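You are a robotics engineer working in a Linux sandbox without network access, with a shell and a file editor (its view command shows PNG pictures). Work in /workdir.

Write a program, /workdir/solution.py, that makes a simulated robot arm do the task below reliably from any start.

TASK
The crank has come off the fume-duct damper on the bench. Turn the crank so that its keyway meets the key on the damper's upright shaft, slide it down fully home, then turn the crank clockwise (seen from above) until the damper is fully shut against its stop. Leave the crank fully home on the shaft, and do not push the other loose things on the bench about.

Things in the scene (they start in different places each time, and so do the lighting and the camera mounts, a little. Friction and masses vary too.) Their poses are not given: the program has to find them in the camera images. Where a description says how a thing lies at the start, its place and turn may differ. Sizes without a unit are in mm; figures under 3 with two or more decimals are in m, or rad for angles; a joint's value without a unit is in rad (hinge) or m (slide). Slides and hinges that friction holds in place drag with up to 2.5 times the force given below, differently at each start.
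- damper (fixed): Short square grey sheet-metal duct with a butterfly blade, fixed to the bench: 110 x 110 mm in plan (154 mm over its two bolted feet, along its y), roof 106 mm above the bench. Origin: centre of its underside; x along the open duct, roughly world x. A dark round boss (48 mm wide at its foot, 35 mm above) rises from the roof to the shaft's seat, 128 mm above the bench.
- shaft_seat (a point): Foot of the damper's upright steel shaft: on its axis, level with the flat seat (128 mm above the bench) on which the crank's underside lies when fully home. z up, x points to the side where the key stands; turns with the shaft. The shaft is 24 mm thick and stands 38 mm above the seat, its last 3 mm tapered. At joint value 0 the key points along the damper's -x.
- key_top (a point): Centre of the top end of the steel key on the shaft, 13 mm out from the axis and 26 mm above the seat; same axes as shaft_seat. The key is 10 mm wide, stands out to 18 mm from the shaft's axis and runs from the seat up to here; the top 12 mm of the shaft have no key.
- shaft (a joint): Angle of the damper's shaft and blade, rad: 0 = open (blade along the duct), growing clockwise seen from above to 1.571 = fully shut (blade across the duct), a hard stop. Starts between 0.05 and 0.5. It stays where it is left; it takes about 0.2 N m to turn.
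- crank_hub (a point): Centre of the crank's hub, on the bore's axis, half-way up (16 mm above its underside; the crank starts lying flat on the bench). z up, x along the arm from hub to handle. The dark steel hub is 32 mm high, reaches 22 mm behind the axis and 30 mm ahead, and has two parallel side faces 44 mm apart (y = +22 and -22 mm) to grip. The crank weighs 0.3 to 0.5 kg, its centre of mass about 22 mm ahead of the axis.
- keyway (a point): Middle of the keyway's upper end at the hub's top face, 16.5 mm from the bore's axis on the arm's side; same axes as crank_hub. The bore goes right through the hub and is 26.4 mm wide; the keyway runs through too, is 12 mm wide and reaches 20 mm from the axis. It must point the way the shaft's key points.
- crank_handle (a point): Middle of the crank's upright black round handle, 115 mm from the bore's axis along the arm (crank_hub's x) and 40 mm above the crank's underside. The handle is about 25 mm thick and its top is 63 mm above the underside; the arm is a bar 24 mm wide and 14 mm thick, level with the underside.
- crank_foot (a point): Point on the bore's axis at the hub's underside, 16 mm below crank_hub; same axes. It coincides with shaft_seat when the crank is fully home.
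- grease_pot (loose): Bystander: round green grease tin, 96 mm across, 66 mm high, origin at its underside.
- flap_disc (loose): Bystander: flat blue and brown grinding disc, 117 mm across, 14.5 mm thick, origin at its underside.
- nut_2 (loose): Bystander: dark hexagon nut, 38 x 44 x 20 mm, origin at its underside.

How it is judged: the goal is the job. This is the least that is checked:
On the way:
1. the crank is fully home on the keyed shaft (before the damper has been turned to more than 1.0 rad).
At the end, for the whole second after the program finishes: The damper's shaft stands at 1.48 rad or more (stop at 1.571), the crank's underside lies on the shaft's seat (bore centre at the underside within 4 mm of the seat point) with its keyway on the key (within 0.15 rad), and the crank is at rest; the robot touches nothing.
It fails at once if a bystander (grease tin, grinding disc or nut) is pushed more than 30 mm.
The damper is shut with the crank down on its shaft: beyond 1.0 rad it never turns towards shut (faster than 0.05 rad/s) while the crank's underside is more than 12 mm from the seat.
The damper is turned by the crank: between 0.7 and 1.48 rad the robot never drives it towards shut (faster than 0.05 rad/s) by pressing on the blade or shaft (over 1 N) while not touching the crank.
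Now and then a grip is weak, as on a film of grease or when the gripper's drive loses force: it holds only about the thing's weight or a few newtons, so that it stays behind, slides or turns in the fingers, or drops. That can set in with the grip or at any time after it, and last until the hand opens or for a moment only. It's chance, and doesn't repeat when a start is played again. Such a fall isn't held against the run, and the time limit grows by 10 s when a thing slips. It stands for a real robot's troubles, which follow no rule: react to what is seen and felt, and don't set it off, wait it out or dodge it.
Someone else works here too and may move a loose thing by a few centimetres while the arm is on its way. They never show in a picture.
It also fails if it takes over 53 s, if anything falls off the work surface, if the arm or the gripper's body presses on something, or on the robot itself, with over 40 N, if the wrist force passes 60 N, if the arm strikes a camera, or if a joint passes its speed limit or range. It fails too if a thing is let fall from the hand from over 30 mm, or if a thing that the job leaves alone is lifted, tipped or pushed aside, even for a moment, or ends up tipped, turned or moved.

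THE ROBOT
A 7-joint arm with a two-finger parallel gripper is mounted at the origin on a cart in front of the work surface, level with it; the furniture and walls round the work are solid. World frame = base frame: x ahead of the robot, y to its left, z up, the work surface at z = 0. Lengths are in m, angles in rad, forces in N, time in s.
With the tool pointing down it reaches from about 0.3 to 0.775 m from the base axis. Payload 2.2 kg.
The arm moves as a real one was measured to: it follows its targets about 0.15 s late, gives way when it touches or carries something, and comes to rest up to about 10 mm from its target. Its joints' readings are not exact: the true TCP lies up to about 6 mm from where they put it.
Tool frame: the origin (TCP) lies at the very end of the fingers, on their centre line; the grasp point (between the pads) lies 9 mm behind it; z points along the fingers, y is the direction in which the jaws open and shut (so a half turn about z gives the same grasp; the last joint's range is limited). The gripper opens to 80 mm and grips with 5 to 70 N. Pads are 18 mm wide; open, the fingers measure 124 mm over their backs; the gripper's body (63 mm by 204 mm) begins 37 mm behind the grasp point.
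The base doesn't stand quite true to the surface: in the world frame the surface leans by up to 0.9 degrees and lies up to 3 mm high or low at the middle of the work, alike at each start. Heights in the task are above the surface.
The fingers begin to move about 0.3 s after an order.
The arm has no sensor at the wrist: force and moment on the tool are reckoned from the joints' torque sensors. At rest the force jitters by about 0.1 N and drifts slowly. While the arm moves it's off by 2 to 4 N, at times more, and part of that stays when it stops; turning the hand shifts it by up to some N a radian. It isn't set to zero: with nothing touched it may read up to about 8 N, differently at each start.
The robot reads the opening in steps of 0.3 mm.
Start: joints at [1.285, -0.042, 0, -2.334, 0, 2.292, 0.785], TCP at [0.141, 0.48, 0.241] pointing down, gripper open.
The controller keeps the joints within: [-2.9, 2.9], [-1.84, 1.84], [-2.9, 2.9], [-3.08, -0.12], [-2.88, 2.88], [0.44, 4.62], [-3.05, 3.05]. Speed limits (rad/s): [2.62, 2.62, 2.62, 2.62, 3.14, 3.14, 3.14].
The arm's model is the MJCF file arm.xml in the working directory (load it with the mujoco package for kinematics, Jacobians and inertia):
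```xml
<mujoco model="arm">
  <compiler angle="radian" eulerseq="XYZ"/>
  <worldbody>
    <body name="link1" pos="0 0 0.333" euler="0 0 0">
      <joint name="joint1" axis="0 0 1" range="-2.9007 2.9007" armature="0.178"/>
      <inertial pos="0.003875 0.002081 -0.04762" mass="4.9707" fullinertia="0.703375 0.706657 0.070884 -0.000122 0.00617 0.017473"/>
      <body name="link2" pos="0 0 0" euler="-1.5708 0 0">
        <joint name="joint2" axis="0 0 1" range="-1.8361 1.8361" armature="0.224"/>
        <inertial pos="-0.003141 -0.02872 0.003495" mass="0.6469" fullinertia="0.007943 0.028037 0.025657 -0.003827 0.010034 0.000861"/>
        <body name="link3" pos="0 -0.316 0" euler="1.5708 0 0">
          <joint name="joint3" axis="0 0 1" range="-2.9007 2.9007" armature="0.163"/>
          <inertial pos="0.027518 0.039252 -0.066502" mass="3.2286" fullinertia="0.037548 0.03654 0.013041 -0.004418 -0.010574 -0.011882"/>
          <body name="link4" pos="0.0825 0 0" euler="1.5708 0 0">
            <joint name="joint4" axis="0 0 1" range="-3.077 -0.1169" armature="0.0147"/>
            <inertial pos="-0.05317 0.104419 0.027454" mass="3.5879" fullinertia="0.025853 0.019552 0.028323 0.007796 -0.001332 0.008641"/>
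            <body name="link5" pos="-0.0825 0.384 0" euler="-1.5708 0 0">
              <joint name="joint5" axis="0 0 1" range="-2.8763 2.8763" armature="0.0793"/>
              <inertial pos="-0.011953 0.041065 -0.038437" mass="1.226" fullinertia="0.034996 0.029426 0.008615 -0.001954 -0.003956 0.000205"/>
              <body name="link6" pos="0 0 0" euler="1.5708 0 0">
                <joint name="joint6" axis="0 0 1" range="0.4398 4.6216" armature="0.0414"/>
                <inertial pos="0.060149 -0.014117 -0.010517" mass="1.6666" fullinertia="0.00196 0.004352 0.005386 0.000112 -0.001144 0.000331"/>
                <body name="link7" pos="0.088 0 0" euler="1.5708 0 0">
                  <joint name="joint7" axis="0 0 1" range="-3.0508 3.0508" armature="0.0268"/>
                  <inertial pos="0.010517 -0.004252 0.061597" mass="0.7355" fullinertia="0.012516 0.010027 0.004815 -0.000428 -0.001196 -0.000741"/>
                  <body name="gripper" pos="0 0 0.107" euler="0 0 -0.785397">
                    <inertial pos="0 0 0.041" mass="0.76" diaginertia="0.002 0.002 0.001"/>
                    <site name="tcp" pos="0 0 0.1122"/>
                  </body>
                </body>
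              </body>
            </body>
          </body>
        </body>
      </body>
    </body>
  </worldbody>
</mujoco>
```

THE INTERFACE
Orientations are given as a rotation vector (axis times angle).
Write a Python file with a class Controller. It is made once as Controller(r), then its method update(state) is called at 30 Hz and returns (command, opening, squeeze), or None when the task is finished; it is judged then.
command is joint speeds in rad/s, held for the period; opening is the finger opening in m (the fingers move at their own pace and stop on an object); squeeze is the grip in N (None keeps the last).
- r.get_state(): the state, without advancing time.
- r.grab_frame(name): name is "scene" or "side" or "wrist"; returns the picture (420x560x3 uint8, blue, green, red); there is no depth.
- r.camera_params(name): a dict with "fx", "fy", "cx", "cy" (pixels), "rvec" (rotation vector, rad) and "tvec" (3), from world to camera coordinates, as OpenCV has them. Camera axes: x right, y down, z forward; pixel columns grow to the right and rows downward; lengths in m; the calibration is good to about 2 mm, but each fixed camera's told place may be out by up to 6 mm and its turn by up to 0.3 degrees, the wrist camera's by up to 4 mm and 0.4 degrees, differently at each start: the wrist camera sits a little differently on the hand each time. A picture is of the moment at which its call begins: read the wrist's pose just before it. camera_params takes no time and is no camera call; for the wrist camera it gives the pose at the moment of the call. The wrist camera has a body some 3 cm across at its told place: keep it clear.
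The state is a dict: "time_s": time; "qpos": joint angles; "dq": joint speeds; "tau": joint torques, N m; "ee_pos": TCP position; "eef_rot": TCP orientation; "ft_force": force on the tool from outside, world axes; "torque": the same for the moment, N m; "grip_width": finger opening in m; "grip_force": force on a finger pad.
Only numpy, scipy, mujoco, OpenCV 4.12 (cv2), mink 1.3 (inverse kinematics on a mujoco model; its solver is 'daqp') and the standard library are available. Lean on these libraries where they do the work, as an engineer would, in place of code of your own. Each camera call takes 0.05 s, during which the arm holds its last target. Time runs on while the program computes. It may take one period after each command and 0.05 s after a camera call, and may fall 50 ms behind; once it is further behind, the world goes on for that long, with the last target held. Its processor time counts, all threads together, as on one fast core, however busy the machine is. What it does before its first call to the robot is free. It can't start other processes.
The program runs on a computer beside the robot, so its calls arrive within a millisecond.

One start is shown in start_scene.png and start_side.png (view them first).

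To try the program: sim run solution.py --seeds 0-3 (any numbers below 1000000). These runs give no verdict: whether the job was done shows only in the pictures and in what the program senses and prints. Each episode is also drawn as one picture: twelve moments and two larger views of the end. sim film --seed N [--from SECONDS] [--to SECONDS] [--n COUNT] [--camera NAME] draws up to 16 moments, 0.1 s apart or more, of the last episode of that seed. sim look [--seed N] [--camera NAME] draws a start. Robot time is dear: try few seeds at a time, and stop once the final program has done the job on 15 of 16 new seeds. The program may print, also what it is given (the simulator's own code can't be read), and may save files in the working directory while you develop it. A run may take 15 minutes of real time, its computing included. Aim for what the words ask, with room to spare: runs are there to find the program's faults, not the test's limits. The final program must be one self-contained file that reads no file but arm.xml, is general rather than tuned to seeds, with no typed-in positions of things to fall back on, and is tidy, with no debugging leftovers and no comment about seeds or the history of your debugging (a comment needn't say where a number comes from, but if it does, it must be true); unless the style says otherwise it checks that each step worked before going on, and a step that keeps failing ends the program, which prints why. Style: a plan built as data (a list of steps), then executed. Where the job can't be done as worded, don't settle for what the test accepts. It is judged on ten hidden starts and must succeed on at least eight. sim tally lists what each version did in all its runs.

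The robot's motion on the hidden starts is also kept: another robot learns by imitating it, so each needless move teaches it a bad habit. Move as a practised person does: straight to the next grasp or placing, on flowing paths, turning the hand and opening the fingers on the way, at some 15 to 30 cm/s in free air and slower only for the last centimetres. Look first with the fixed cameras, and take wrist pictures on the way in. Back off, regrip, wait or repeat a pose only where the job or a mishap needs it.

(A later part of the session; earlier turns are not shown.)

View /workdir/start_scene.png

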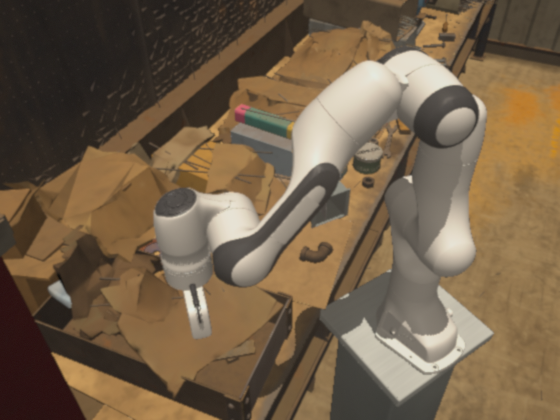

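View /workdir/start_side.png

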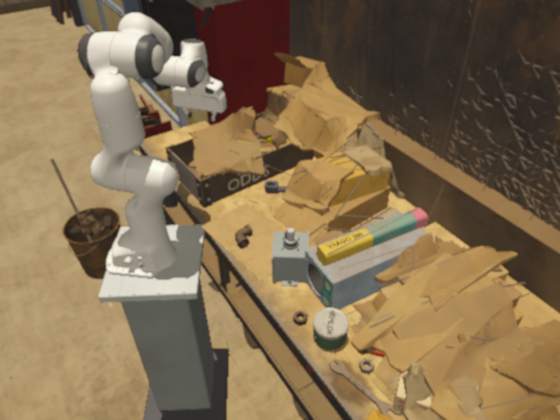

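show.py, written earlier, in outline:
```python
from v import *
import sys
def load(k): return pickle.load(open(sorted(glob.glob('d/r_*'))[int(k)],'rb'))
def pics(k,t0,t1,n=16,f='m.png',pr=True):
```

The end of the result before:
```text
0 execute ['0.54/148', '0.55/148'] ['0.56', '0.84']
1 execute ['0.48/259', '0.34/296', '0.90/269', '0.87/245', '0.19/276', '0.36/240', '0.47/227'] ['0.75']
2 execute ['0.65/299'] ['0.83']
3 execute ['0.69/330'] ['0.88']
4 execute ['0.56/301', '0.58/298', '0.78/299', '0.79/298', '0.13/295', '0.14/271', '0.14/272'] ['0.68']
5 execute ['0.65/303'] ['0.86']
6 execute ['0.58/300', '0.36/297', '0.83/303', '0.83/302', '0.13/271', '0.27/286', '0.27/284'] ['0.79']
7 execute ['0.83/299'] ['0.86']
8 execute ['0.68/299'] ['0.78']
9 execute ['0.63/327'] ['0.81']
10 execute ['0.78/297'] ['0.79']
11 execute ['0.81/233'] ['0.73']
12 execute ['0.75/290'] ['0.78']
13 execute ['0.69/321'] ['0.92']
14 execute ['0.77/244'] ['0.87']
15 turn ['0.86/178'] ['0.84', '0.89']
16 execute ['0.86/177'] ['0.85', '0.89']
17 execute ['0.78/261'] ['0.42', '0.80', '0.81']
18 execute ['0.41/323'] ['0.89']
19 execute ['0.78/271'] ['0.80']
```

```bash
cd /workdir && python - <<'E'
import re,collections,ast
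s=open('solution.py').read()
c=collections.Counter(re.findall(r'[A-Za-z_]\w*',s))
t=ast.parse(s);names=set()
for n in ast.walk(t):
    if isinstance(n,ast.Name) and isinstance(n.ctx,ast.Store):names.add(n.id)
    if isinstance(n,(ast.FunctionDef,ast.ClassDef)):names.add(n.name)
    if isinstance(n,ast.Attribute) and isinstance(n.ctx,ast.Store):names.add(n.attr)
    if isinstance(n,ast.alias):names.add(n.asname or n.name)
print([n for n in names if c[n]<2]);print([i+1 for i,l in enumerate(s.split('\n')) if len(l)>120]); print(re.findall(r'(?i)seed|debug|open\(',s))
print([m.start() for m in re.finditer(r'\n\n\n\n',s)], [ (s[m.start()-3:m.start()]) for m in re.finditer(r'# -----',s)])
E
sim run solution.py --seeds 100-103
```

```text
[]
[]
[]
[] ['\n\n\n', '\n\n\n', '\n\n\n', '\n\n\n', '\n\n\n', '\n\n\n', '\n\n\n', '\n\n\n']
seed 100: ran (13.77 s, 0.11 s of it while the program computed)
  peaks (forces smoothed over 0.04 s; joint_speed as a share of its limit): {'wrist_N': 10.58, 'joint_speed': 0.42}
  printed:
      0.2 s  done: look over the bench
      3.0 s  done: reach for the crank
      3.9 s  done: grip the hub
      7.6 s  done: carry the crank to the shaft
      8.9 s  done: slide the crank home
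      8.9 s  done: have a hold that will finish the turn
     10.8 s  done: turn the damper shut
     11.3 s  done: centre the keyway on the key
     12.4 s  done: let go and withdraw
    The damper is shut. The crank's foot is 1.1 mm from the seat and its keyway points to 1.60 rad, as the camera sees it.
seed 101: ran (12.55 s, 0.15 s of it while the program computed)
  peaks (forces smoothed over 0.04 s; joint_speed as a share of its limit): {'wrist_N': 9.31, 'joint_speed': 0.56}
  printed:
      0.2 s  done: look over the bench
      3.5 s  done: reach for the crank
      4.2 s  done: grip the hub
      8.1 s  done: carry the crank to the shaft
      9.5 s  done: slide the crank home
      9.5 s  done: have a hold that will finish the turn
     10.7 s  could not turn the damper shut: something blocks the blade at about 0.33 rad
    Giving up: could not turn the damper shut: something blocks the blade at about 0.33 rad
seed 102: ran (13.96 s, 0.11 s of it while the program computed)
  peaks (forces smoothed over 0.04 s; joint_speed as a share of its limit): {'wrist_N': 11.13, 'joint_speed': 0.58}; upsets: ['crank was moved 26 mm at 1.4 s']
  printed:
      0.2 s  done: look over the bench
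      3.4 s  done: reach for the crank
      4.1 s  done: grip the hub
      7.8 s  done: carry the crank to the shaft
      9.2 s  done: slide the crank home
      9.2 s  done: have a hold that will finish the turn
     11.0 s  done: turn the damper shut
     11.4 s  done: centre the keyway on the key
     12.6 s  done: let go and withdraw
    The damper is shut. The crank's foot is 3.7 mm from the seat and its keyway points to 1.61 rad, as the camera sees it.
seed 103: ran (16.5 s, 0.1 s of it while the program computed)
  peaks (forces smoothed over 0.04 s; joint_speed as a share of its limit): {'wrist_N': 12.36, 'joint_speed': 0.66}; upsets: ['crank was moved 18 mm at 1.6 s']
  printed:
      0.2 s  done: look over the bench
      3.9 s  done: reach for the crank
      4.7 s  done: grip the hub
     10.0 s  done: carry the crank to the shaft
     11.3 s  done: slide the crank home
     11.3 s  done: have a hold that will finish the turn
     13.5 s  done: turn the damper shut
     13.9 s  done: centre the keyway on the key
     15.2 s  done: let go and withdraw
    The damper is shut. The crank's foot is 1.8 mm from the seat and its keyway points to 1.60 rad, as the camera sees it.
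seed 100 drawn, picture: /workdir/pics/film_32_100.png
seed 101 drawn, picture: /workdir/pics/film_32_101.png
seed 102 drawn, picture: /workdir/pics/film_32_102.png
seed 103 drawn, picture: /workdir/pics/film_32_103.png
4 run
```

View /workdir/pics/film_32_101.png

View /workdir/pics/film_32_102.png

View /workdir/pics/film_32_103.png

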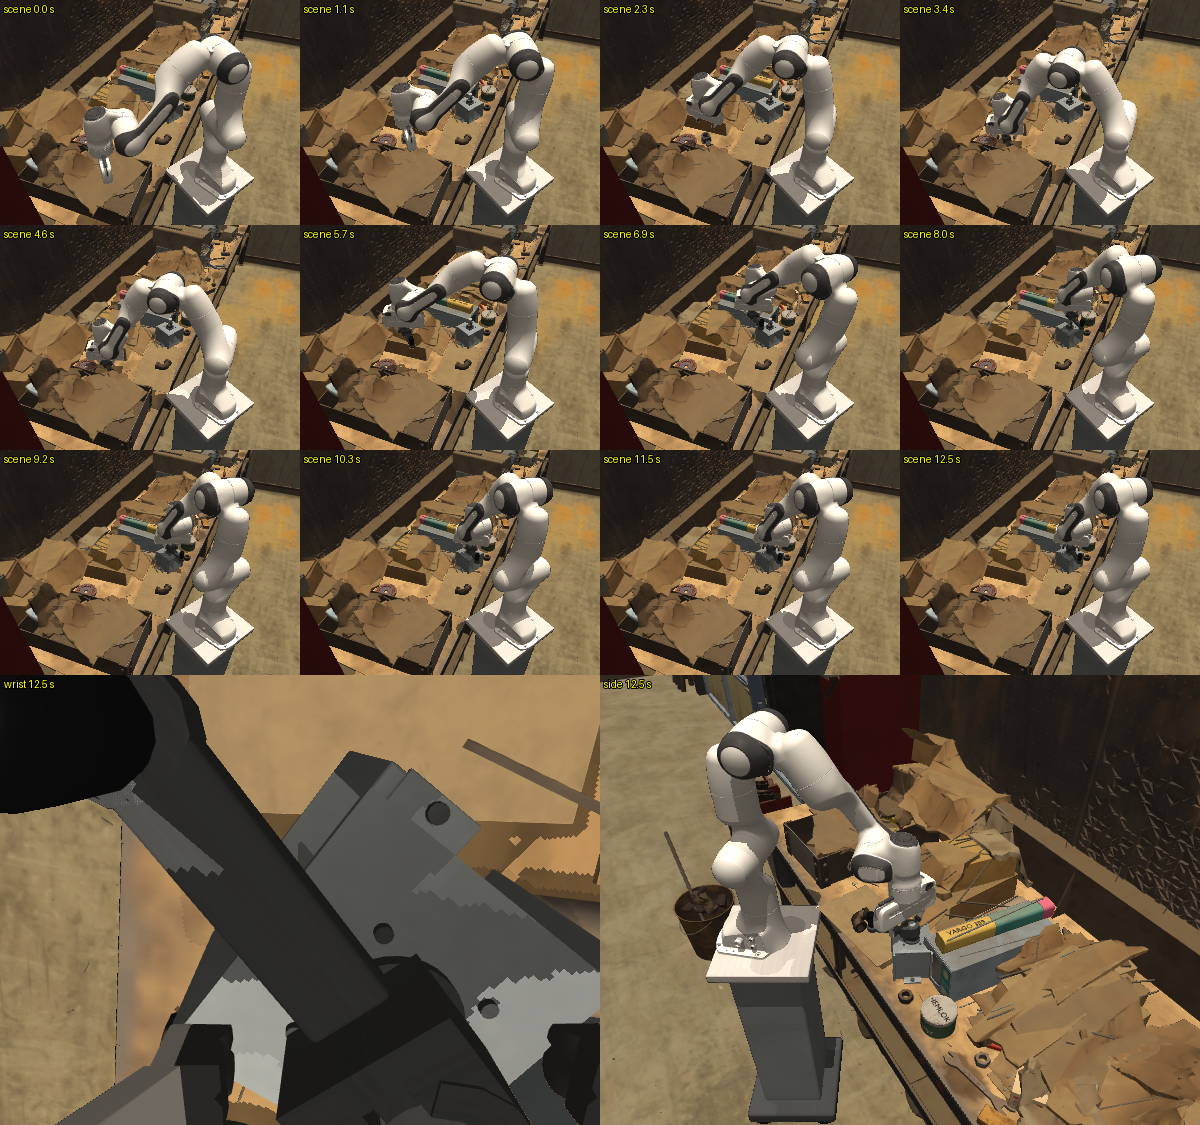

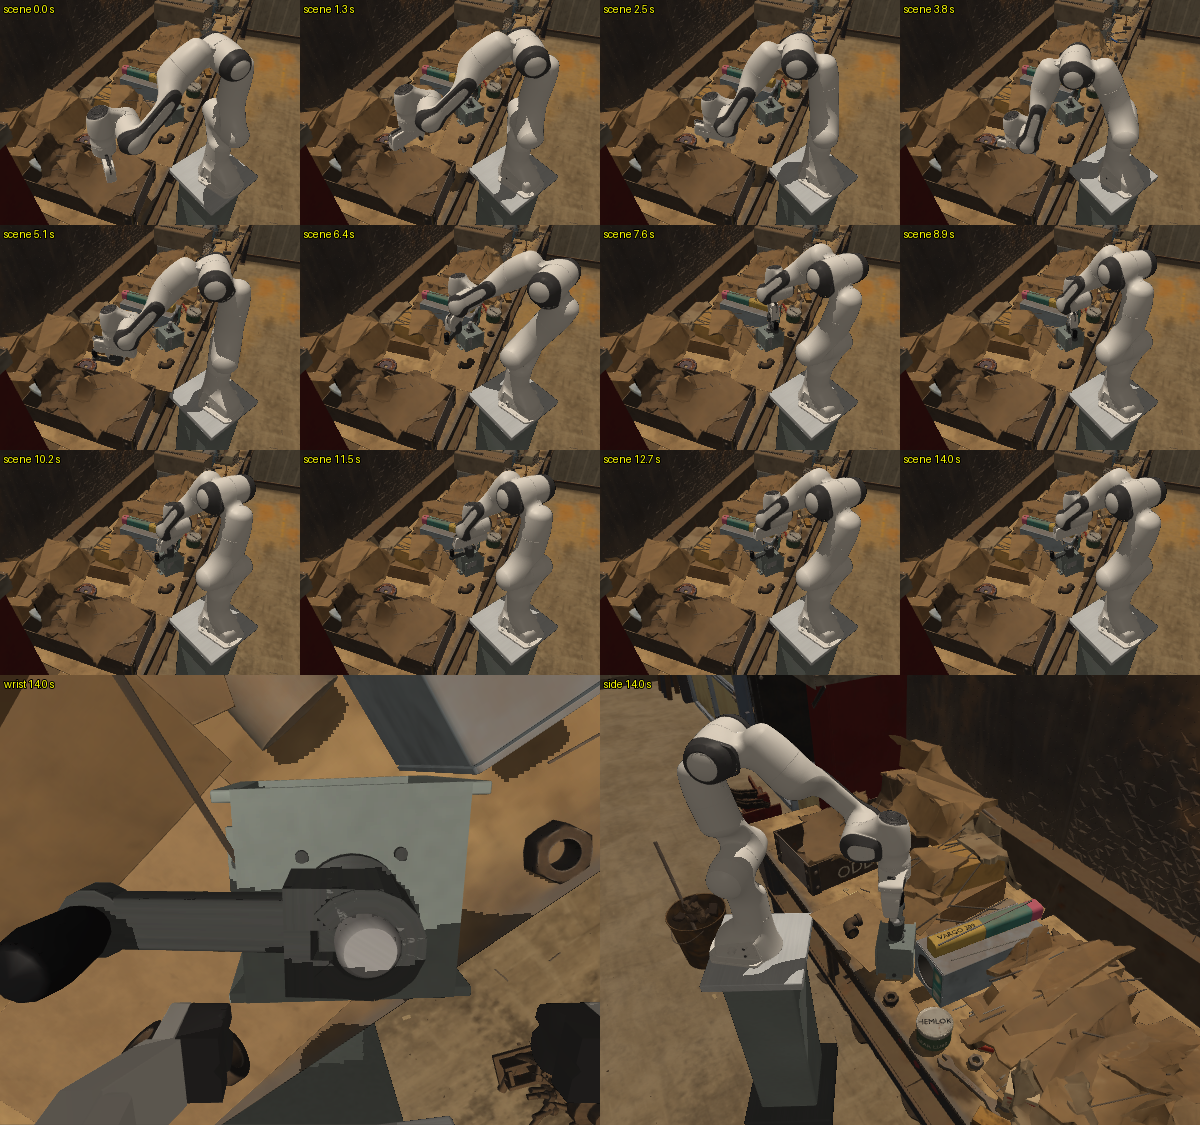

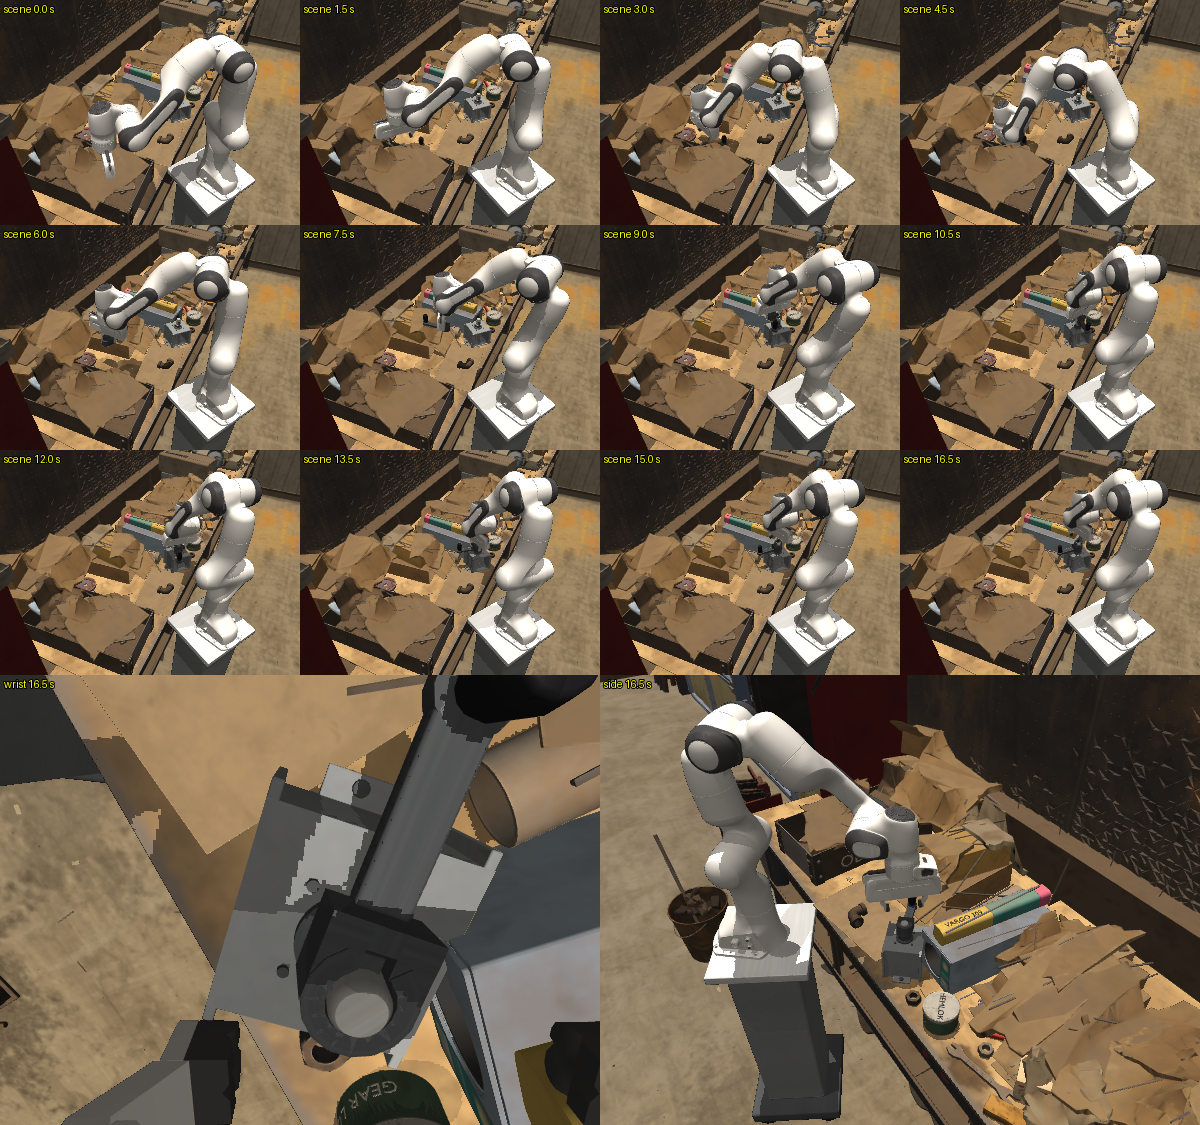

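```bash
cd /workdir && sim run dev.py --seeds 101 | tail -12; python show.py t -1 9.3 11 1; python show.py p -1 6.3 9 8; python - <<'E'
from show import *
for k in range(len(glob.glob('d/r_*'))):
    log,fr,fits=load(k);d=log[-1]['damper'];print(k,coordinates(d)[:4],apply(inv(d),[.483,-.130,.126]), 'key %.2f'%log[-1]['key'])
E
```

View /workdir/m.png

```text
      0.2 s  done: look over the bench
       1.4 grip 0 [ 0.018 -0.002  0.015 -0.48 ] w 0.0537 room 0.0130 [ 0.509  0.294 -0.007  2.944]
      3.5 s  done: reach for the crank
      4.2 s  done: grip the hub
      8.1 s  done: carry the crank to the shaft
      9.5 s  done: slide the crank home
      9.5 s  done: have a hold that will finish the turn
     10.7 s  could not turn the damper shut: something blocks the blade at about 0.33 rad
    Giving up: could not turn the damper shut: something blocks the blade at about 0.33 rad
    d/r_1799225787.608.pkl mount 0.97 [ 2.2 -0.8 -1.9] key 0.189 ptp 63 end [-0.7 -2.  -2.6] 0.479 max 0.481 feel 0
seed 101 drawn, picture: /workdir/pics/film_33_101.png
1 run
9.31 lower    [ 0.431 -0.107  0.142  2.536] sh [ 0  1  0 -4 -2  0] F [-2 -6 -6] Mz 1.11 w 51.2 g 64 seat [-0.2 -0.6 -1.2] a 0.185 key 0.19
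9.34 lower    [ 0.431 -0.107  0.141  2.536] sh [ 0  1  0 -4 -1  0] F [-9 -4 18] Mz 1.06 w 51.2 g 65 seat [-0.1 -0.6 -2.5] a 0.185 key 0.19
9.38 lower    [ 0.432 -0.107  0.141  2.537] sh [-1  1 -2 -5  0  3] F [-5 -3  5] Mz 0.97 w 51.2 g 65 seat [ 0.7 -0.9 -2.3] a 0.185 key 0.19
9.41 lower    [ 0.432 -0.107  0.141  2.537] sh [-1  1 -3 -5  0  3] F [-5 -3  6] Mz 0.97 w 51.2 g 65 seat [ 0.7 -0.9 -2.3] a 0.184 key 0.19
9.44 lower    [ 0.432 -0.107  0.141  2.537] sh [-1  1 -4 -5  0  3] F [-5 -3  6] Mz 0.95 w 51.2 g 65 seat [ 0.7 -0.9 -2.3] a 0.184 key 0.19
9.47 turn     [ 0.432 -0.107  0.141  2.537] sh [-1  1 -5 -5  0  3] F [-5 -3  6] Mz 0.95 w 51.2 g 65 seat [ 0.7 -0.7 -2.8] a 0.183 key 0.19
9.56 turn     [ 0.432 -0.107  0.141  2.537] sh [-1  1 -7 -5  0  3] F [-5 -3  8] Mz 0.97 w 51.2 g 65 seat [ 0.7 -0.7 -2.8] a 0.183 key 0.19
9.59 turn     [ 0.432 -0.107  0.141  2.537] sh [-1  1 -8 -5  0  3] F [-5 -3  8] Mz 0.99 w 51.2 g 65 seat [ 0.7 -0.7 -2.8] a 0.183 key 0.19
9.62 turn     [ 0.432 -0.107  0.141  2.537] sh [-1  1 -8 -5  0  3] F [-6 -3  8] Mz 0.99 w 51.2 g 65 seat [ 0.8 -0.7 -2.8] a 0.182 key 0.19
9.66 turn     [ 0.432 -0.107  0.141  2.537] sh [ 0  1 -7 -5  0  2] F [-4 -3  5] Mz 0.99 w 51.2 g 64 seat [ 0.7 -0.7 -2.8] a 0.182 key 0.19
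9.69 turn     [ 0.432 -0.107  0.141  2.535] sh [ 0  0 -6 -3 -1  0] F [-2 -3  5] Mz 0.93 w 51.2 g 65 seat [ 0.7 -0.7 -2.8] a 0.185 key 0.19
9.72 turn     [ 0.432 -0.107  0.141  2.528] sh [ 0  0 -5  1 -2 -2] F [-3 -3  5] Mz 1.04 w 51.2 g 65 seat [ 0.6 -0.8 -2.8] a 0.192 key 0.19
9.76 turn     [ 0.432 -0.107  0.141  2.517] sh [ 0  0 -4  5 -2 -4] F [-4 -3  4] Mz 1.21 w 51.2 g 65 seat [ 0.5 -0.9 -2.7] a 0.203 key 0.19
9.79 turn     [ 0.432 -0.107  0.141  2.501] sh [ 0  0 -3 10 -3 -5] F [-4 -4  5] Mz 1.27 w 51.2 g 65 seat [ 0.4 -1.  -2.7] a 0.219 key 0.19
9.82 turn     [ 0.432 -0.106  0.141  2.48 ] sh [ 0  0 -3 13 -2 -5] F [-4 -4  4] Mz 1.26 w 51.2 g 65 seat [ 0.2 -1.2 -2.7] a 0.240 key 0.19
9.86 turn     [ 0.432 -0.106  0.141  2.454] sh [ 1  0 -3 15 -2 -5] F [-3 -3  4] Mz 0.97 w 51.2 g 65 seat [ 0.1 -1.2 -2.7] a 0.266 key 0.19
9.89 turn     [ 0.432 -0.105  0.141  2.423] sh [ 1  0 -3 16 -2 -5] F [-3 -5  2] Mz 0.92 w 51.2 g 64 seat [ 0.1 -1.2 -2.7] a 0.296 key 0.19
9.93 turn     [ 0.432 -0.105  0.141  2.39 ] sh [ 1  0 -3 15 -1 -5] F [-4 -4  5] Mz 1.17 w 51.2 g 66 seat [-0.  -1.3 -2.7] a 0.330 key 0.19
9.96 turn     [ 0.432 -0.104  0.141  2.356] sh [ 1  0 -3 10  0 -5] F [-3 -5  4] Mz 1.17 w 51.2 g 66 seat [-0.2 -1.4 -2.7] a 0.363 key 0.19
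9.99 turn     [ 0.432 -0.104  0.141  2.321] sh [ 1  1 -3  4  0 -5] F [-4 -7  1] Mz 1.46 w 51.2 g 67 seat [-0.2 -1.4 -2.6] a 0.399 key 0.19
10.03 turn     [ 0.433 -0.103  0.141  2.288] sh [ 1  1 -3 -6  2 -5] F [-4 -6  2] Mz 2.15 w 51.2 g 72 seat [-0.4 -1.6 -2.6] a 0.431 key 0.19
10.06 turn     [ 0.433 -0.103  0.141  2.263] sh [  1   1  -3 -25   4  -5] F [-3 -8  1] Mz 3.16 w 51.2 g 76 seat [-0.5 -1.8 -2.6] a 0.456 key 0.19
10.09 turn     [ 0.433 -0.103  0.141  2.243] sh [  2   2  -3 -48   7  -5] F [-1 -9 -1] Mz 3.63 w 51.5 g 79 seat [-0.7 -1.9 -2.6] a 0.477 key 0.19
10.12 turn     [ 0.433 -0.103  0.141  2.239] sh [  2   2  -3 -87  12  -6] F [ -5 -18  -3] Mz 2.67 w 51.2 g 74 seat [-0.6 -1.7 -2.5] a 0.481 key 0.19
10.16 turn     [ 0.433 -0.103  0.141  2.256] sh [   3    3   -3 -148   22   -7] F [ -7 -12   4] Mz 1.92 w 51.2 g 70 seat [-0.6 -2.  -2.5] a 0.464 key 0.19
10.19 turn     [ 0.433 -0.103  0.141  2.268] sh [   2    3   -3 -125   27   -6] F [ -7 -10   7] Mz 1.48 w 51.2 g 69 seat [-0.6 -2.1 -2.5] a 0.452 key 0.19
10.22 turn     [ 0.433 -0.103  0.141  2.277] sh [   2    3   -3 -120   25   -6] F [-4 -9  5] Mz 1.21 w 51.2 g 68 seat [-0.5 -2.  -2.5] a 0.443 key 0.19
10.26 turn     [ 0.433 -0.103  0.141  2.281] sh [  2   2  -3 -85  21  -6] F [-4 -8  5] Mz 1.17 w 51.2 g 68 seat [-0.5 -1.9 -2.6] a 0.439 key 0.19
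10.29 turn     [ 0.433 -0.103  0.141  2.282] sh [  1   1  -3 -30  19  -6] F [-3 -7  5] Mz 1.27 w 51.2 g 69 seat [-0.5 -1.8 -2.6] a 0.438 key 0.19
10.32 turn     [ 0.433 -0.103  0.141  2.281] sh [  1   1  -3 -21  16  -5] F [-2 -8  5] Mz 1.42 w 51.2 g 69 seat [-0.5 -1.8 -2.6] a 0.439 key 0.19
10.36 turn     [ 0.432 -0.103  0.141  2.279] sh [  1   1  -3 -29  14  -5] F [-2 -8  4] Mz 1.50 w 51.2 g 70 seat [-0.5 -1.8 -2.7] a 0.441 key 0.19
10.39 turn     [ 0.433 -0.103  0.141  2.278] sh [  2   1  -3 -38  13  -5] F [-2 -7  4] Mz 1.67 w 51.2 g 70 seat [-0.5 -1.8 -2.6] a 0.442 key 0.19
10.43 turn     [ 0.433 -0.103  0.141  2.276] sh [  2   2  -3 -46  13  -5] F [-2 -7  5] Mz 1.87 w 51.2 g 71 seat [-0.5 -1.8 -2.6] a 0.444 key 0.19
10.46 turn     [ 0.433 -0.103  0.141  2.273] sh [  2   2  -3 -53  12  -5] F [-2 -8  5] Mz 2.03 w 51.2 g 71 seat [-0.6 -1.8 -2.6] a 0.447 key 0.19
10.49 turn     [ 0.433 -0.103  0.141  2.27 ] sh [  2   2  -3 -60  12  -5] F [-3 -8  4] Mz 2.22 w 51.2 g 72 seat [-0.6 -1.8 -2.6] a 0.450 key 0.19
10.53 turn     [ 0.433 -0.103  0.141  2.266] sh [  2   2  -3 -66  12  -4] F [-2 -8  4] Mz 2.32 w 51.2 g 73 seat [-0.6 -1.8 -2.6] a 0.454 key 0.19
10.56 turn     [ 0.433 -0.103  0.141  2.262] sh [  2   2  -3 -72  11  -4] F [-2 -8  3] Mz 2.51 w 51.2 g 73 seat [-0.6 -1.9 -2.6] a 0.458 key 0.19
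10.59 turn     [ 0.433 -0.103  0.141  2.258] sh [  2   2  -3 -78  11  -4] F [-1 -8  2] Mz 2.65 w 51.2 g 74 seat [-0.7 -1.9 -2.6] a 0.462 key 0.19
10.62 turn     [ 0.433 -0.103  0.141  2.254] sh [  2   2  -3 -84  11  -4] F [-1 -8  1] Mz 2.78 w 51.2 g 75 seat [-0.7 -1.9 -2.6] a 0.466 key 0.19
10.66 turn     [ 0.433 -0.103  0.141  2.249] sh [  2   2  -3 -90  10  -4] F [-1 -8  1] Mz 2.87 w 51.2 g 75 seat [-0.7 -1.9 -2.6] a 0.471 key 0.19
10.69 turn     [ 0.433 -0.103  0.141  2.245] sh [  2   3  -3 -95  10  -4] F [-1 -9  0] Mz 3.10 w 51.5 g 76 seat [-0.7 -2.  -2.6] a 0.475 key 0.19
10.72 let_go   [ 0.433 -0.103  0.141  2.241] sh [   2    3   -3 -101   10   -4] F [ 0 -9 -1] Mz 3.25 w 51.5 g 77 
10.76 let_go   [ 0.433 -0.103  0.141  2.237] sh [   2    3   -3 -108   10   -3] F [ 0 -9 -1] Mz 3.31 w 51.5 g 77 
10.79 let_go   [ 0.433 -0.103  0.141  2.234] sh [   3    3   -3 -114   10   -3] F [  0 -10  -1] Mz 3.36 w 51.5 g 78 
10.82 let_go   [ 0.433 -0.103  0.141  2.239] sh [   3    3   -3 -129   13   -4] F [ -2 -11  -1] Mz 2.37 w 51.2 g 74 
10.86 let_go   [ 0.433 -0.103  0.141  2.254] sh [   3    3   -3 -154   18   -5] F [-3 -8  2] Mz 2.06 w 51.2 g 70 
10.89 let_go   [ 0.433 -0.103  0.141  2.264] sh [   2    3   -2 -129   17   -4] F [-3 -8  1] Mz 1.83 w 51.2 g 69 
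10.93 let_go   [ 0.432 -0.103  0.141  2.272] sh [   2    2   -2 -117   16   -4] F [-2 -7  1] Mz 1.55 w 51.2 g 69 
10.96 let_go   [ 0.432 -0.103  0.141  2.277] sh [  1   2  -1 -88  14  -3] F [-2 -7  0] Mz 1.40 w 51.2 g 68 
10.99 let_go   [ 0.432 -0.103  0.141  2.279] sh [  0   1   0 -49  12  -2] F [-2 -7  0] Mz 1.41 w 51.2 g 68 
17 6.47 CRANK [0.4854 0.0899 0.2177 2.9282 0.017  0.0222] 0.84 166
18 6.69 CRANK [0.4812 0.0345 0.2136 2.9238 0.0086 0.0148] 0.84 166
18 6.69 DAMPER [ 0.4492 -0.1102  0.1282  0.0496 -0.0004 -0.0186] 0.93 311
19 6.91 CRANK [ 0.4774 -0.007   0.213   2.9275  0.0077  0.0085] 0.83 167
19 6.91 DAMPER [ 0.4491 -0.1101  0.1285  0.051  -0.0003 -0.0162] 0.95 306
20 7.12 CRANK [ 0.4721 -0.0376  0.213   2.9764  0.0077  0.007 ] 0.85 167
20 7.12 DAMPER [ 0.4492 -0.1103  0.1281  0.0546 -0.0014 -0.0165] 0.91 285
21 7.34 CRANK [ 0.4644 -0.0633  0.2132  3.0076  0.0069  0.0076] 0.86 166
21 7.34 DAMPER [ 0.449  -0.1102  0.1284  0.0561  0.0003 -0.0162] 0.96 227
22 7.56 CRANK [ 0.4561 -0.0898  0.2061  3.0186 -0.0023  0.0084] 0.86 167
22 7.56 DAMPER [ 0.4491 -0.1103  0.128   0.055   0.0001 -0.0168] 0.97 142
23 7.78 CRANK [ 0.4509 -0.1033  0.1936  3.0131 -0.0111  0.0089] 0.86 167
23 7.78 DAMPER [ 0.4491 -0.1103  0.1279  0.0547 -0.     -0.0167] 0.96 150
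24 7.99 CRANK [ 0.4494 -0.109   0.1808  3.0052 -0.0152  0.0102] 0.83 166
24 7.99 DAMPER [ 0.4492 -0.1103  0.128   0.0548  0.0002 -0.0167] 0.98 164
0 [ 0.4407 -0.1237  0.129  -0.292 ] [ 0.0423  0.0062 -0.003 ] key 0.43
1 [ 0.4408 -0.1239  0.1284 -0.292 ] [ 0.0421  0.0064 -0.0024] key 0.43
2 [ 0.4385 -0.0218  0.1265  0.2678] [ 0.0143 -0.1161 -0.0023] key 0.18
3 [ 0.4323 -0.1197  0.128  -0.2498] [ 0.0517  0.0026 -0.0022] key 0.33
4 [ 0.4274 -0.1288  0.1281  0.0467] [ 0.0555 -0.0037 -0.002 ] key 0.08
5 [ 0.4459 -0.0431  0.1267 -0.1308] [ 0.0481 -0.0813 -0.002 ] key 0.05
6 [ 0.4264 -0.1589  0.1281 -0.0213] [ 0.0559  0.0302 -0.0018] key 0.46
7 [ 0.4488 -0.1333  0.1284 -0.2134] [ 0.0327  0.0105 -0.0023] key 0.29
8 [ 0.4289 -0.0591  0.1271 -0.0195] [ 0.0555 -0.0698 -0.0022] key 0.16
9 [ 0.4388 -0.0429  0.1268  0.0896] [ 0.0363 -0.0907 -0.0019] key 0.30
10 [ 0.434  -0.1341  0.1278  0.0916] [ 0.0492 -0.0003 -0.0016] key 0.27
11 [ 0.4447 -0.0982  0.1272  0.1191] [ 0.0343 -0.0361 -0.0016] key 0.08
12 [ 0.4402 -0.0649  0.1268  0.0432] [ 0.04   -0.0668 -0.0018] key 0.12
13 [ 0.444  -0.0376  0.1266 -0.0747] [ 0.0458 -0.0892 -0.0023] key 0.43
14 [ 0.4321 -0.0227  0.1267 -0.1969] [ 0.0709 -0.0953 -0.0021] key 0.19
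15 [ 0.4463 -0.1101  0.1282  0.2128] [ 0.0317 -0.0272 -0.0025] key 0.33
16 [ 0.4463 -0.11    0.1283  0.2128] [ 0.0317 -0.0273 -0.0026] key 0.33
17 [ 0.4349 -0.0484  0.1267  0.1206] [ 0.0379 -0.0868 -0.0019] key 0.25
18 [ 0.4365 -0.0528  0.126  -0.1208] [ 0.0554 -0.071  -0.0011] key 0.28
19 [ 0.4401 -0.0525  0.1271 -0.1315] [ 0.0526 -0.0712 -0.0022] key 0.39
20 [ 0.4492 -0.1103  0.128   0.0548] [ 0.0327 -0.0215 -0.0023] key 0.19
```

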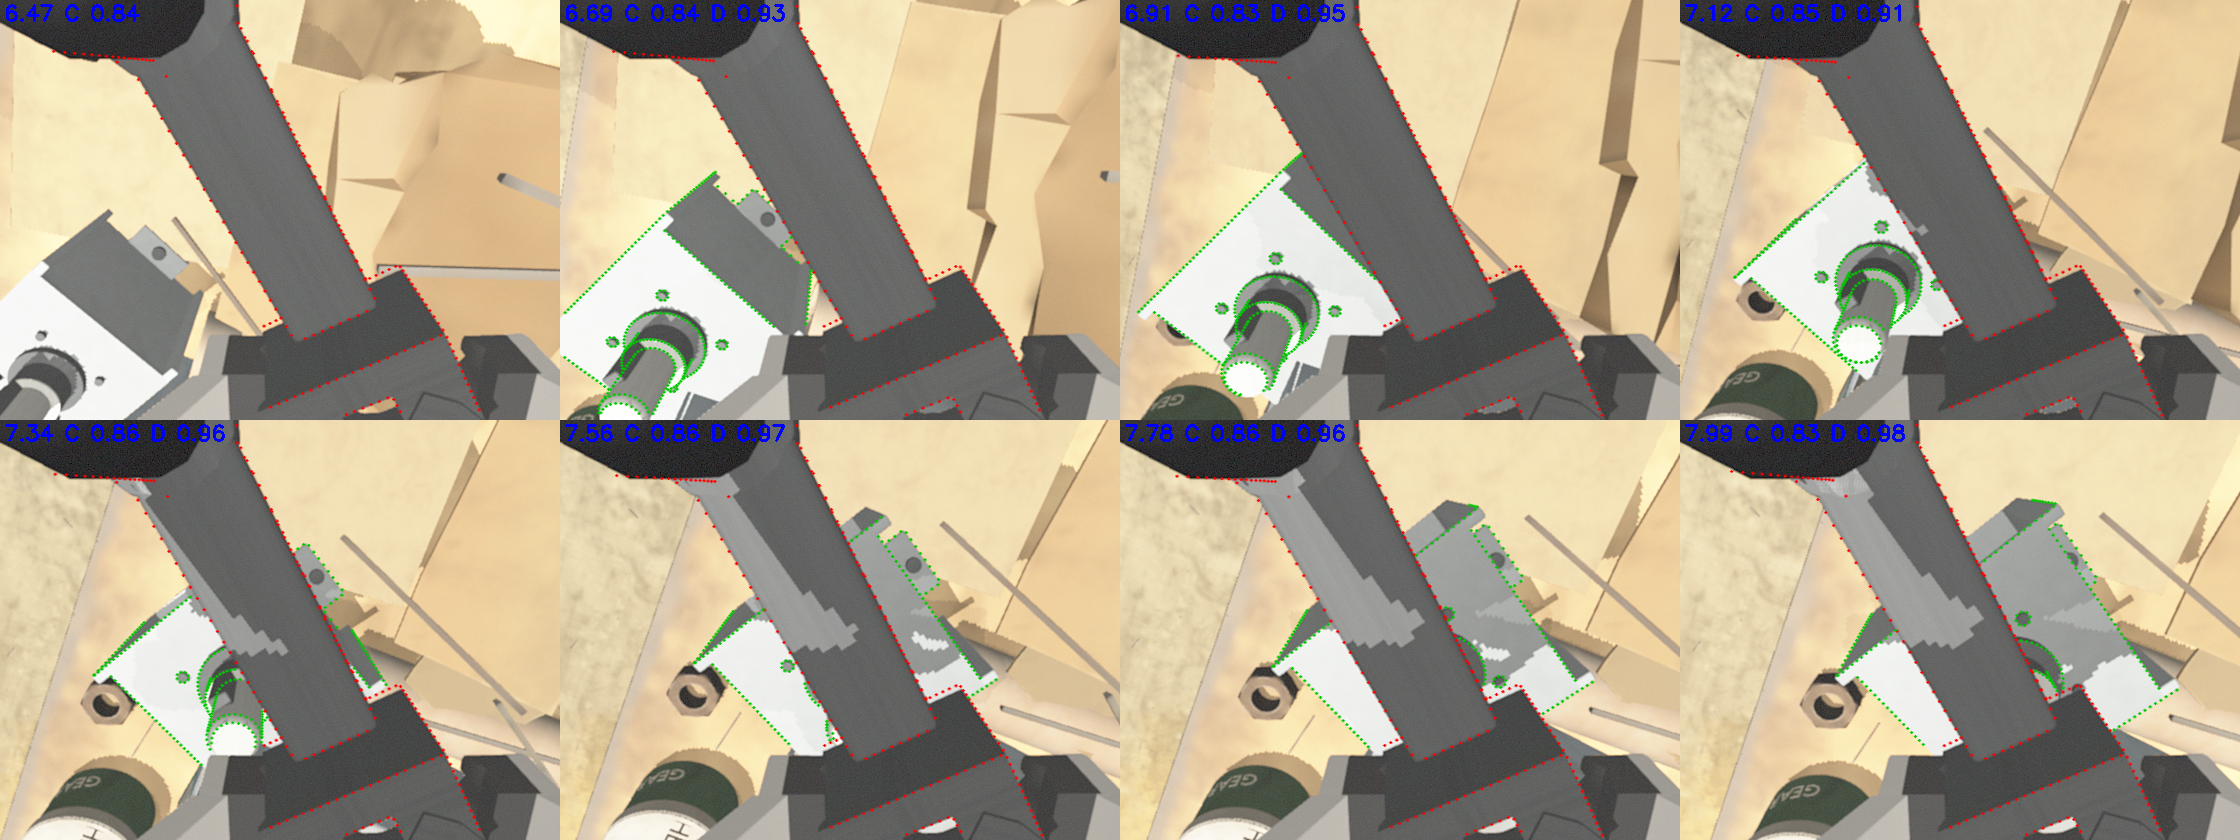

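```bash
cd /workdir && sim run dev.py --seeds 102,103 | grep -E "seed|grip |d/r_|foot"; python show.py t -1 4.5 10 5; python - <<'E'
from show import *
for k in range(2,len(glob.glob('d/r_*'))):
    log,fr,fits=load(k);g=[g for g in fits if g['n']==len(fr)-1 and g['shape']=='CRANK']
    j=log[-1];
    if j['crank'][2,3]<.1: continue
    g=max(g,key=lambda g:g['support']);v=View(fr[-1][3],fr[-1][2],[(globals()[a],b) for a,b in g['way']]+[(CRANK,g['pose'])],inv(g['cam']))
    f=fit_shape(v,DAMPER,j['damper'],[.002,.002,.002,.005,.005,.02]);print(k,(inv(j['damper'])@g['pose'])[:3,3]*1e3,(inv(f.pose)@g['pose'])[:3,3]*1e3,round(f.support,2),f.count,(inv(f.pose)@g['pose'])[2,:2])
E
```

```text
seed 102: ran (13.95 s, 0.1 s of it while the program computed)
       0.2 grip 2 [ 0.004  0.     0.019 -1.571] w 0.0520 room 0.0433 [ 0.363  0.304 -0.007  0.613]
      4.1 s  done: grip the hub
    The damper is shut. The crank's foot is 3.5 mm from the seat and its keyway points to 1.61 rad, as the camera sees it.
    d/r_1799225854.987.pkl mount 0.98 [-0.6 -1.8  2.8] key 0.339 ptp 52 end [-1.5 -1.9 -2.5] 1.614 max 1.727 feel 0
seed 103: ran (16.37 s, 0.11 s of it while the program computed)
       0.2 grip 0 [0.015 0.007 0.015 0.48 ] w 0.0537 room -0.0150 [ 0.421  0.402 -0.008 -1.799]
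       2.2 grip 0 [0.019 0.001 0.015 0.36 ] w 0.0512 room 0.0098 [ 0.433  0.364 -0.006 -1.809]
      4.7 s  done: grip the hub
    The damper is shut. The crank's foot is 0.5 mm from the seat and its keyway points to 1.58 rad, as the camera sees it.
    d/r_1799225854.987.pkl mount 0.95 [ 2.4  0.7 -0.5] key 0.090 ptp 86 end [-0.  -0.3 -0.4] 1.576 max 1.734 feel 0
seed 102 drawn, picture: /workdir/pics/film_35_102.png
seed 103 drawn, picture: /workdir/pics/film_35_103.png
4.53 grip     [ 0.429  0.345  0.008 -1.457] sh [ 0  0  0  0  1 -1] F [-4  0  2] Mz -0.40 w 54.4 g 0 
4.69 carry    [ 0.429  0.345  0.008 -1.457] sh [ 0  0  0  0  1 -1] F [-4  1  2] Mz -0.40 w 48.6 g 66 seat [ -63.2  476.9 -126.2] a -1.485 key 0.28
4.91 carry    [ 0.429  0.346  0.008 -1.456] sh [0 0 0 0 1 0] F [-4  0  2] Mz -0.39 w 48.6 g 66 seat [ -63.2  476.9 -126.2] a -1.485 key 0.28
5.08 carry    [ 0.427  0.343  0.014 -1.457] sh [ 3  2 11  0  7 -8] F [-5 -1 -4] Mz -0.35 w 48.6 g 66 seat [ -65.4  474.1 -120.2] a -1.487 key 0.28
5.29 carry    [ 0.428  0.343  0.065 -1.449] sh [  2   2  14  -4  12 -10] F [-3  0 -2] Mz -0.30 w 48.6 g 66 seat [-64.5 473.4 -69.5] a -1.495 key 0.28
5.46 carry    [ 0.426  0.338  0.113 -1.351] sh [  3   0   5 -15  14  -9] F [-4  1 -2] Mz -0.38 w 43.6 g 70 seat [-72.5 471.5 -22.6] a -1.872 key 0.28
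5.67 carry    [ 0.425  0.322  0.169 -1.214] sh [ 3  0  2 16 12 -6] F [-4 -1  0] Mz -0.44 w 43.6 g 70 seat [-74.1 453.6  33.5] a -2.009 key 0.28
5.84 carry    [ 0.426  0.32   0.199 -1.185] sh [ 1  0  1 11  5  4] F [-4  0 -1] Mz -0.45 w 43.6 g 70 seat [-72.8 451.5  63.6] a -2.036 key 0.28
6.06 carry    [ 0.428  0.321  0.224 -1.166] sh [ 0 -1  0 -5  0 10] F [-5 -1 -2] Mz -0.45 w 43.6 g 70 seat [-71.8 451.9  89. ] a -2.056 key 0.28
6.22 carry    [ 0.426  0.311  0.232 -1.036] sh [  0  -1   2 -35   6   0] F [-3  1 -1] Mz -0.43 w 43.6 g 70 seat [-74.4 440.7  95.8] a -2.186 key 0.28
6.44 carry    [ 0.425  0.282  0.235 -0.767] sh [ 0 -1  0  5  6 -8] F [-3  0 -2] Mz -0.43 w 43.6 g 70 seat [-76.1 407.1  99.3] a -2.454 key 0.28
6.66 carry    [ 0.423  0.25   0.236 -0.431] sh [  1   1   0 -10  10 -16] F [-3 -2 -2] Mz -0.46 w 43.6 g 70 seat [-77.8 367.9  99.2] a -2.791 key 0.28
6.83 carry    [ 0.422  0.229  0.236 -0.212] sh [  1   0  -1   4   7 -15] F [-2 -1 -2] Mz -0.33 w 43.6 g 70 seat [-76.8 341.7  99.7] a -3.011 key 0.28
7.04 carry    [0.421 0.196 0.236 0.138] sh [  0   0   0  -8   5 -13] F [-2 -3 -1] Mz -0.35 w 43.6 g 70 seat [-72.5 300.8  98.7] a 2.922 key 0.28
7.21 carry    [0.42  0.175 0.237 0.359] sh [  0  -1  -1   4   1 -10] F [ 0 -1 -2] Mz -0.20 w 43.6 g 70 seat [-68.6 274.8  99. ] a 2.701 key 0.28
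7.42 carry    [0.419 0.142 0.236 0.709] sh [-1  0 -1 -8 -1 -8] F [-1 -1 -1] Mz -0.05 w 43.6 g 70 seat [-60.2 235.4  97.9] a 2.352 key 0.28
7.59 carry    [0.418 0.121 0.237 0.93 ] sh [-1 -1 -1  3 -4 -5] F [ 0  1 -1] Mz 0.09 w 43.6 g 70 seat [-53.8 211.2  97.9] a 2.131 key 0.28
7.81 carry    [0.416 0.088 0.235 1.279] sh [-1  0 -1 -8 -5 -3] F [ 0 -1 -2] Mz 0.08 w 43.6 g 70 seat [-42.5 175.3  95.3] a 1.781 key 0.28
7.97 carry    [0.415 0.067 0.231 1.5  ] sh [-1 -1 -2  3 -7 -1] F [ 1  1 -2] Mz -0.01 w 43.6 g 70 seat [-35.3 153.8  91.2] a 1.559 key 0.28
8.19 carry    [0.413 0.033 0.228 1.849] sh [-1  0  0 -7 -7 -2] F [ 0  1 -1] Mz 0.27 w 43.6 g 70 seat [-23.7 122.6  87.3] a 1.211 key 0.28
8.41 carry    [0.412 0.006 0.228 2.148] sh [ -1  -1  -1 -13  -9   0] F [ 0  3 -1] Mz 0.26 w 43.6 g 70 seat [-14.8  98.7  86.9] a 0.914 key 0.28
8.62 carry    [ 0.41  -0.019  0.228  2.414] sh [-1 -2  0 -6 -9  1] F [-2  3 -2] Mz 0.44 w 43.6 g 70 seat [-26.1  91.7  84.4] a 0.590 key 0.28
8.84 carry    [ 0.41  -0.04   0.229  2.593] sh [ 0 -1 -1  8 -8  4] F [-1  3 -2] Mz 0.13 w 43.6 g 70 seat [-20.5  74.8  85.5] a 0.409 key 0.10
9.06 carry    [ 0.414 -0.062  0.234  2.695] sh [ 1  0 -4 -5 -7 15] F [0 4 0] Mz 0.11 w 43.6 g 70 seat [-10.9  57.1  90.2] a 0.306 key 0.09
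9.28 carry    [ 0.414 -0.091  0.23   2.791] sh [ 0  0 -2  1 -9 13] F [-1  3 -2] Mz 0.23 w 43.6 g 70 seat [-4.9 30.6 86.7] a 0.210 key 0.10
9.49 carry    [ 0.414 -0.113  0.217  2.854] sh [-2  1 -2  6 -7 13] F [-2  3 -1] Mz 0.22 w 43.6 g 70 seat [-0.1 11.5 73.4] a 0.147 key 0.09
9.71 carry    [ 0.413 -0.122  0.201  2.887] sh [-2  0  0  5 -6  4] F [-2  3  0] Mz 0.21 w 43.6 g 70 seat [ 1.2  3.1 57.2] a 0.114 key 0.09
9.93 lower    [ 0.412 -0.125  0.192  2.902] sh [-1  0  1  2 -5 -5] F [-2  2 -2] Mz 0.32 w 43.6 g 70 seat [ 0.7  0.5 47.4] a 0.099 key 0.09
2 [-1.508  -1.8221 -2.4293] [-1.194  -1.4344 -2.1544] 0.94 245 [-0.0165  0.0004]
3 [-1.035  -2.1849 -1.505 ] [-0.7819 -1.4069 -1.4368] 0.92 237 [-0.0113  0.0066]
4 [-0.1746 -1.9466  0.2075] [-0.293  -1.5418  0.3859] 0.9 236 [-0.0708 -0.0044]
5 [-1.1165 -2.1276 -1.9362] [-1.0343 -1.4026 -1.7117] 0.88 240 [-0.0145  0.0011]
6 [-0.2177 -1.5976  1.6832] [-0.263  -1.4224  1.2389] 0.9 227 [-0.086   0.0069]
7 [ 0.6    -0.6762  0.5718] [ 0.1965 -0.7981  0.7125] 0.82 231 [-0.0089 -0.0077]
8 [-1.2104 -0.9763 -2.0891] [-0.9153 -0.7494 -1.8662] 0.89 241 [-0.023  -0.0067]
9 [-0.7237 -1.1283 -2.2948] [-0.9543 -0.5086 -1.981 ] 0.91 252 [-0.0208 -0.0023]
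10 [ 0.8116 -1.0461  0.8278] [ 0.157  -0.8837  0.6785] 0.92 229 [-0.0107 -0.0042]
11 [ 0.3447 -1.8592  0.1205] [-0.0207 -1.2966  0.1412] 0.9 234 [-0.0101  0.0049]
12 [ 0.7076 -1.2689  0.4981] [ 0.2691 -1.0606  0.2812] 0.95 226 [-0.007  -0.0005]
13 [-3.99   -3.8302 -0.3966] [-0.4344 -0.5047 -0.4817] 0.94 234 [-0.0374  0.0014]
14 [-0.6758 -0.7237 -0.5548] [-0.1054 -0.4744 -0.2604] 0.96 246 [-0.0202 -0.0056]
16 [0.9229 0.153  0.259 ] [0.6873 0.2617 0.5252] 0.89 206 [-0.0115 -0.0001]
17 [ 0.3378 -1.5538  0.8162] [ 0.2003 -1.2927  0.6972] 0.94 229 [-0.0486 -0.0147]
19 [-0.222  -0.5997 -0.756 ] [-0.1224 -0.5731 -0.574 ] 0.99 256 [-0.0159 -0.0055]
20 [ 0.735  -0.6917 -2.8168] [ 0.9416 -0.7734 -2.653 ] 0.99 132 [ 0.0088 -0.0037]
21 [-0.0129 -0.2507 -0.4038] [-0.2993 -0.0325 -0.4705] 0.93 220 [-0.0222  0.0066]
```

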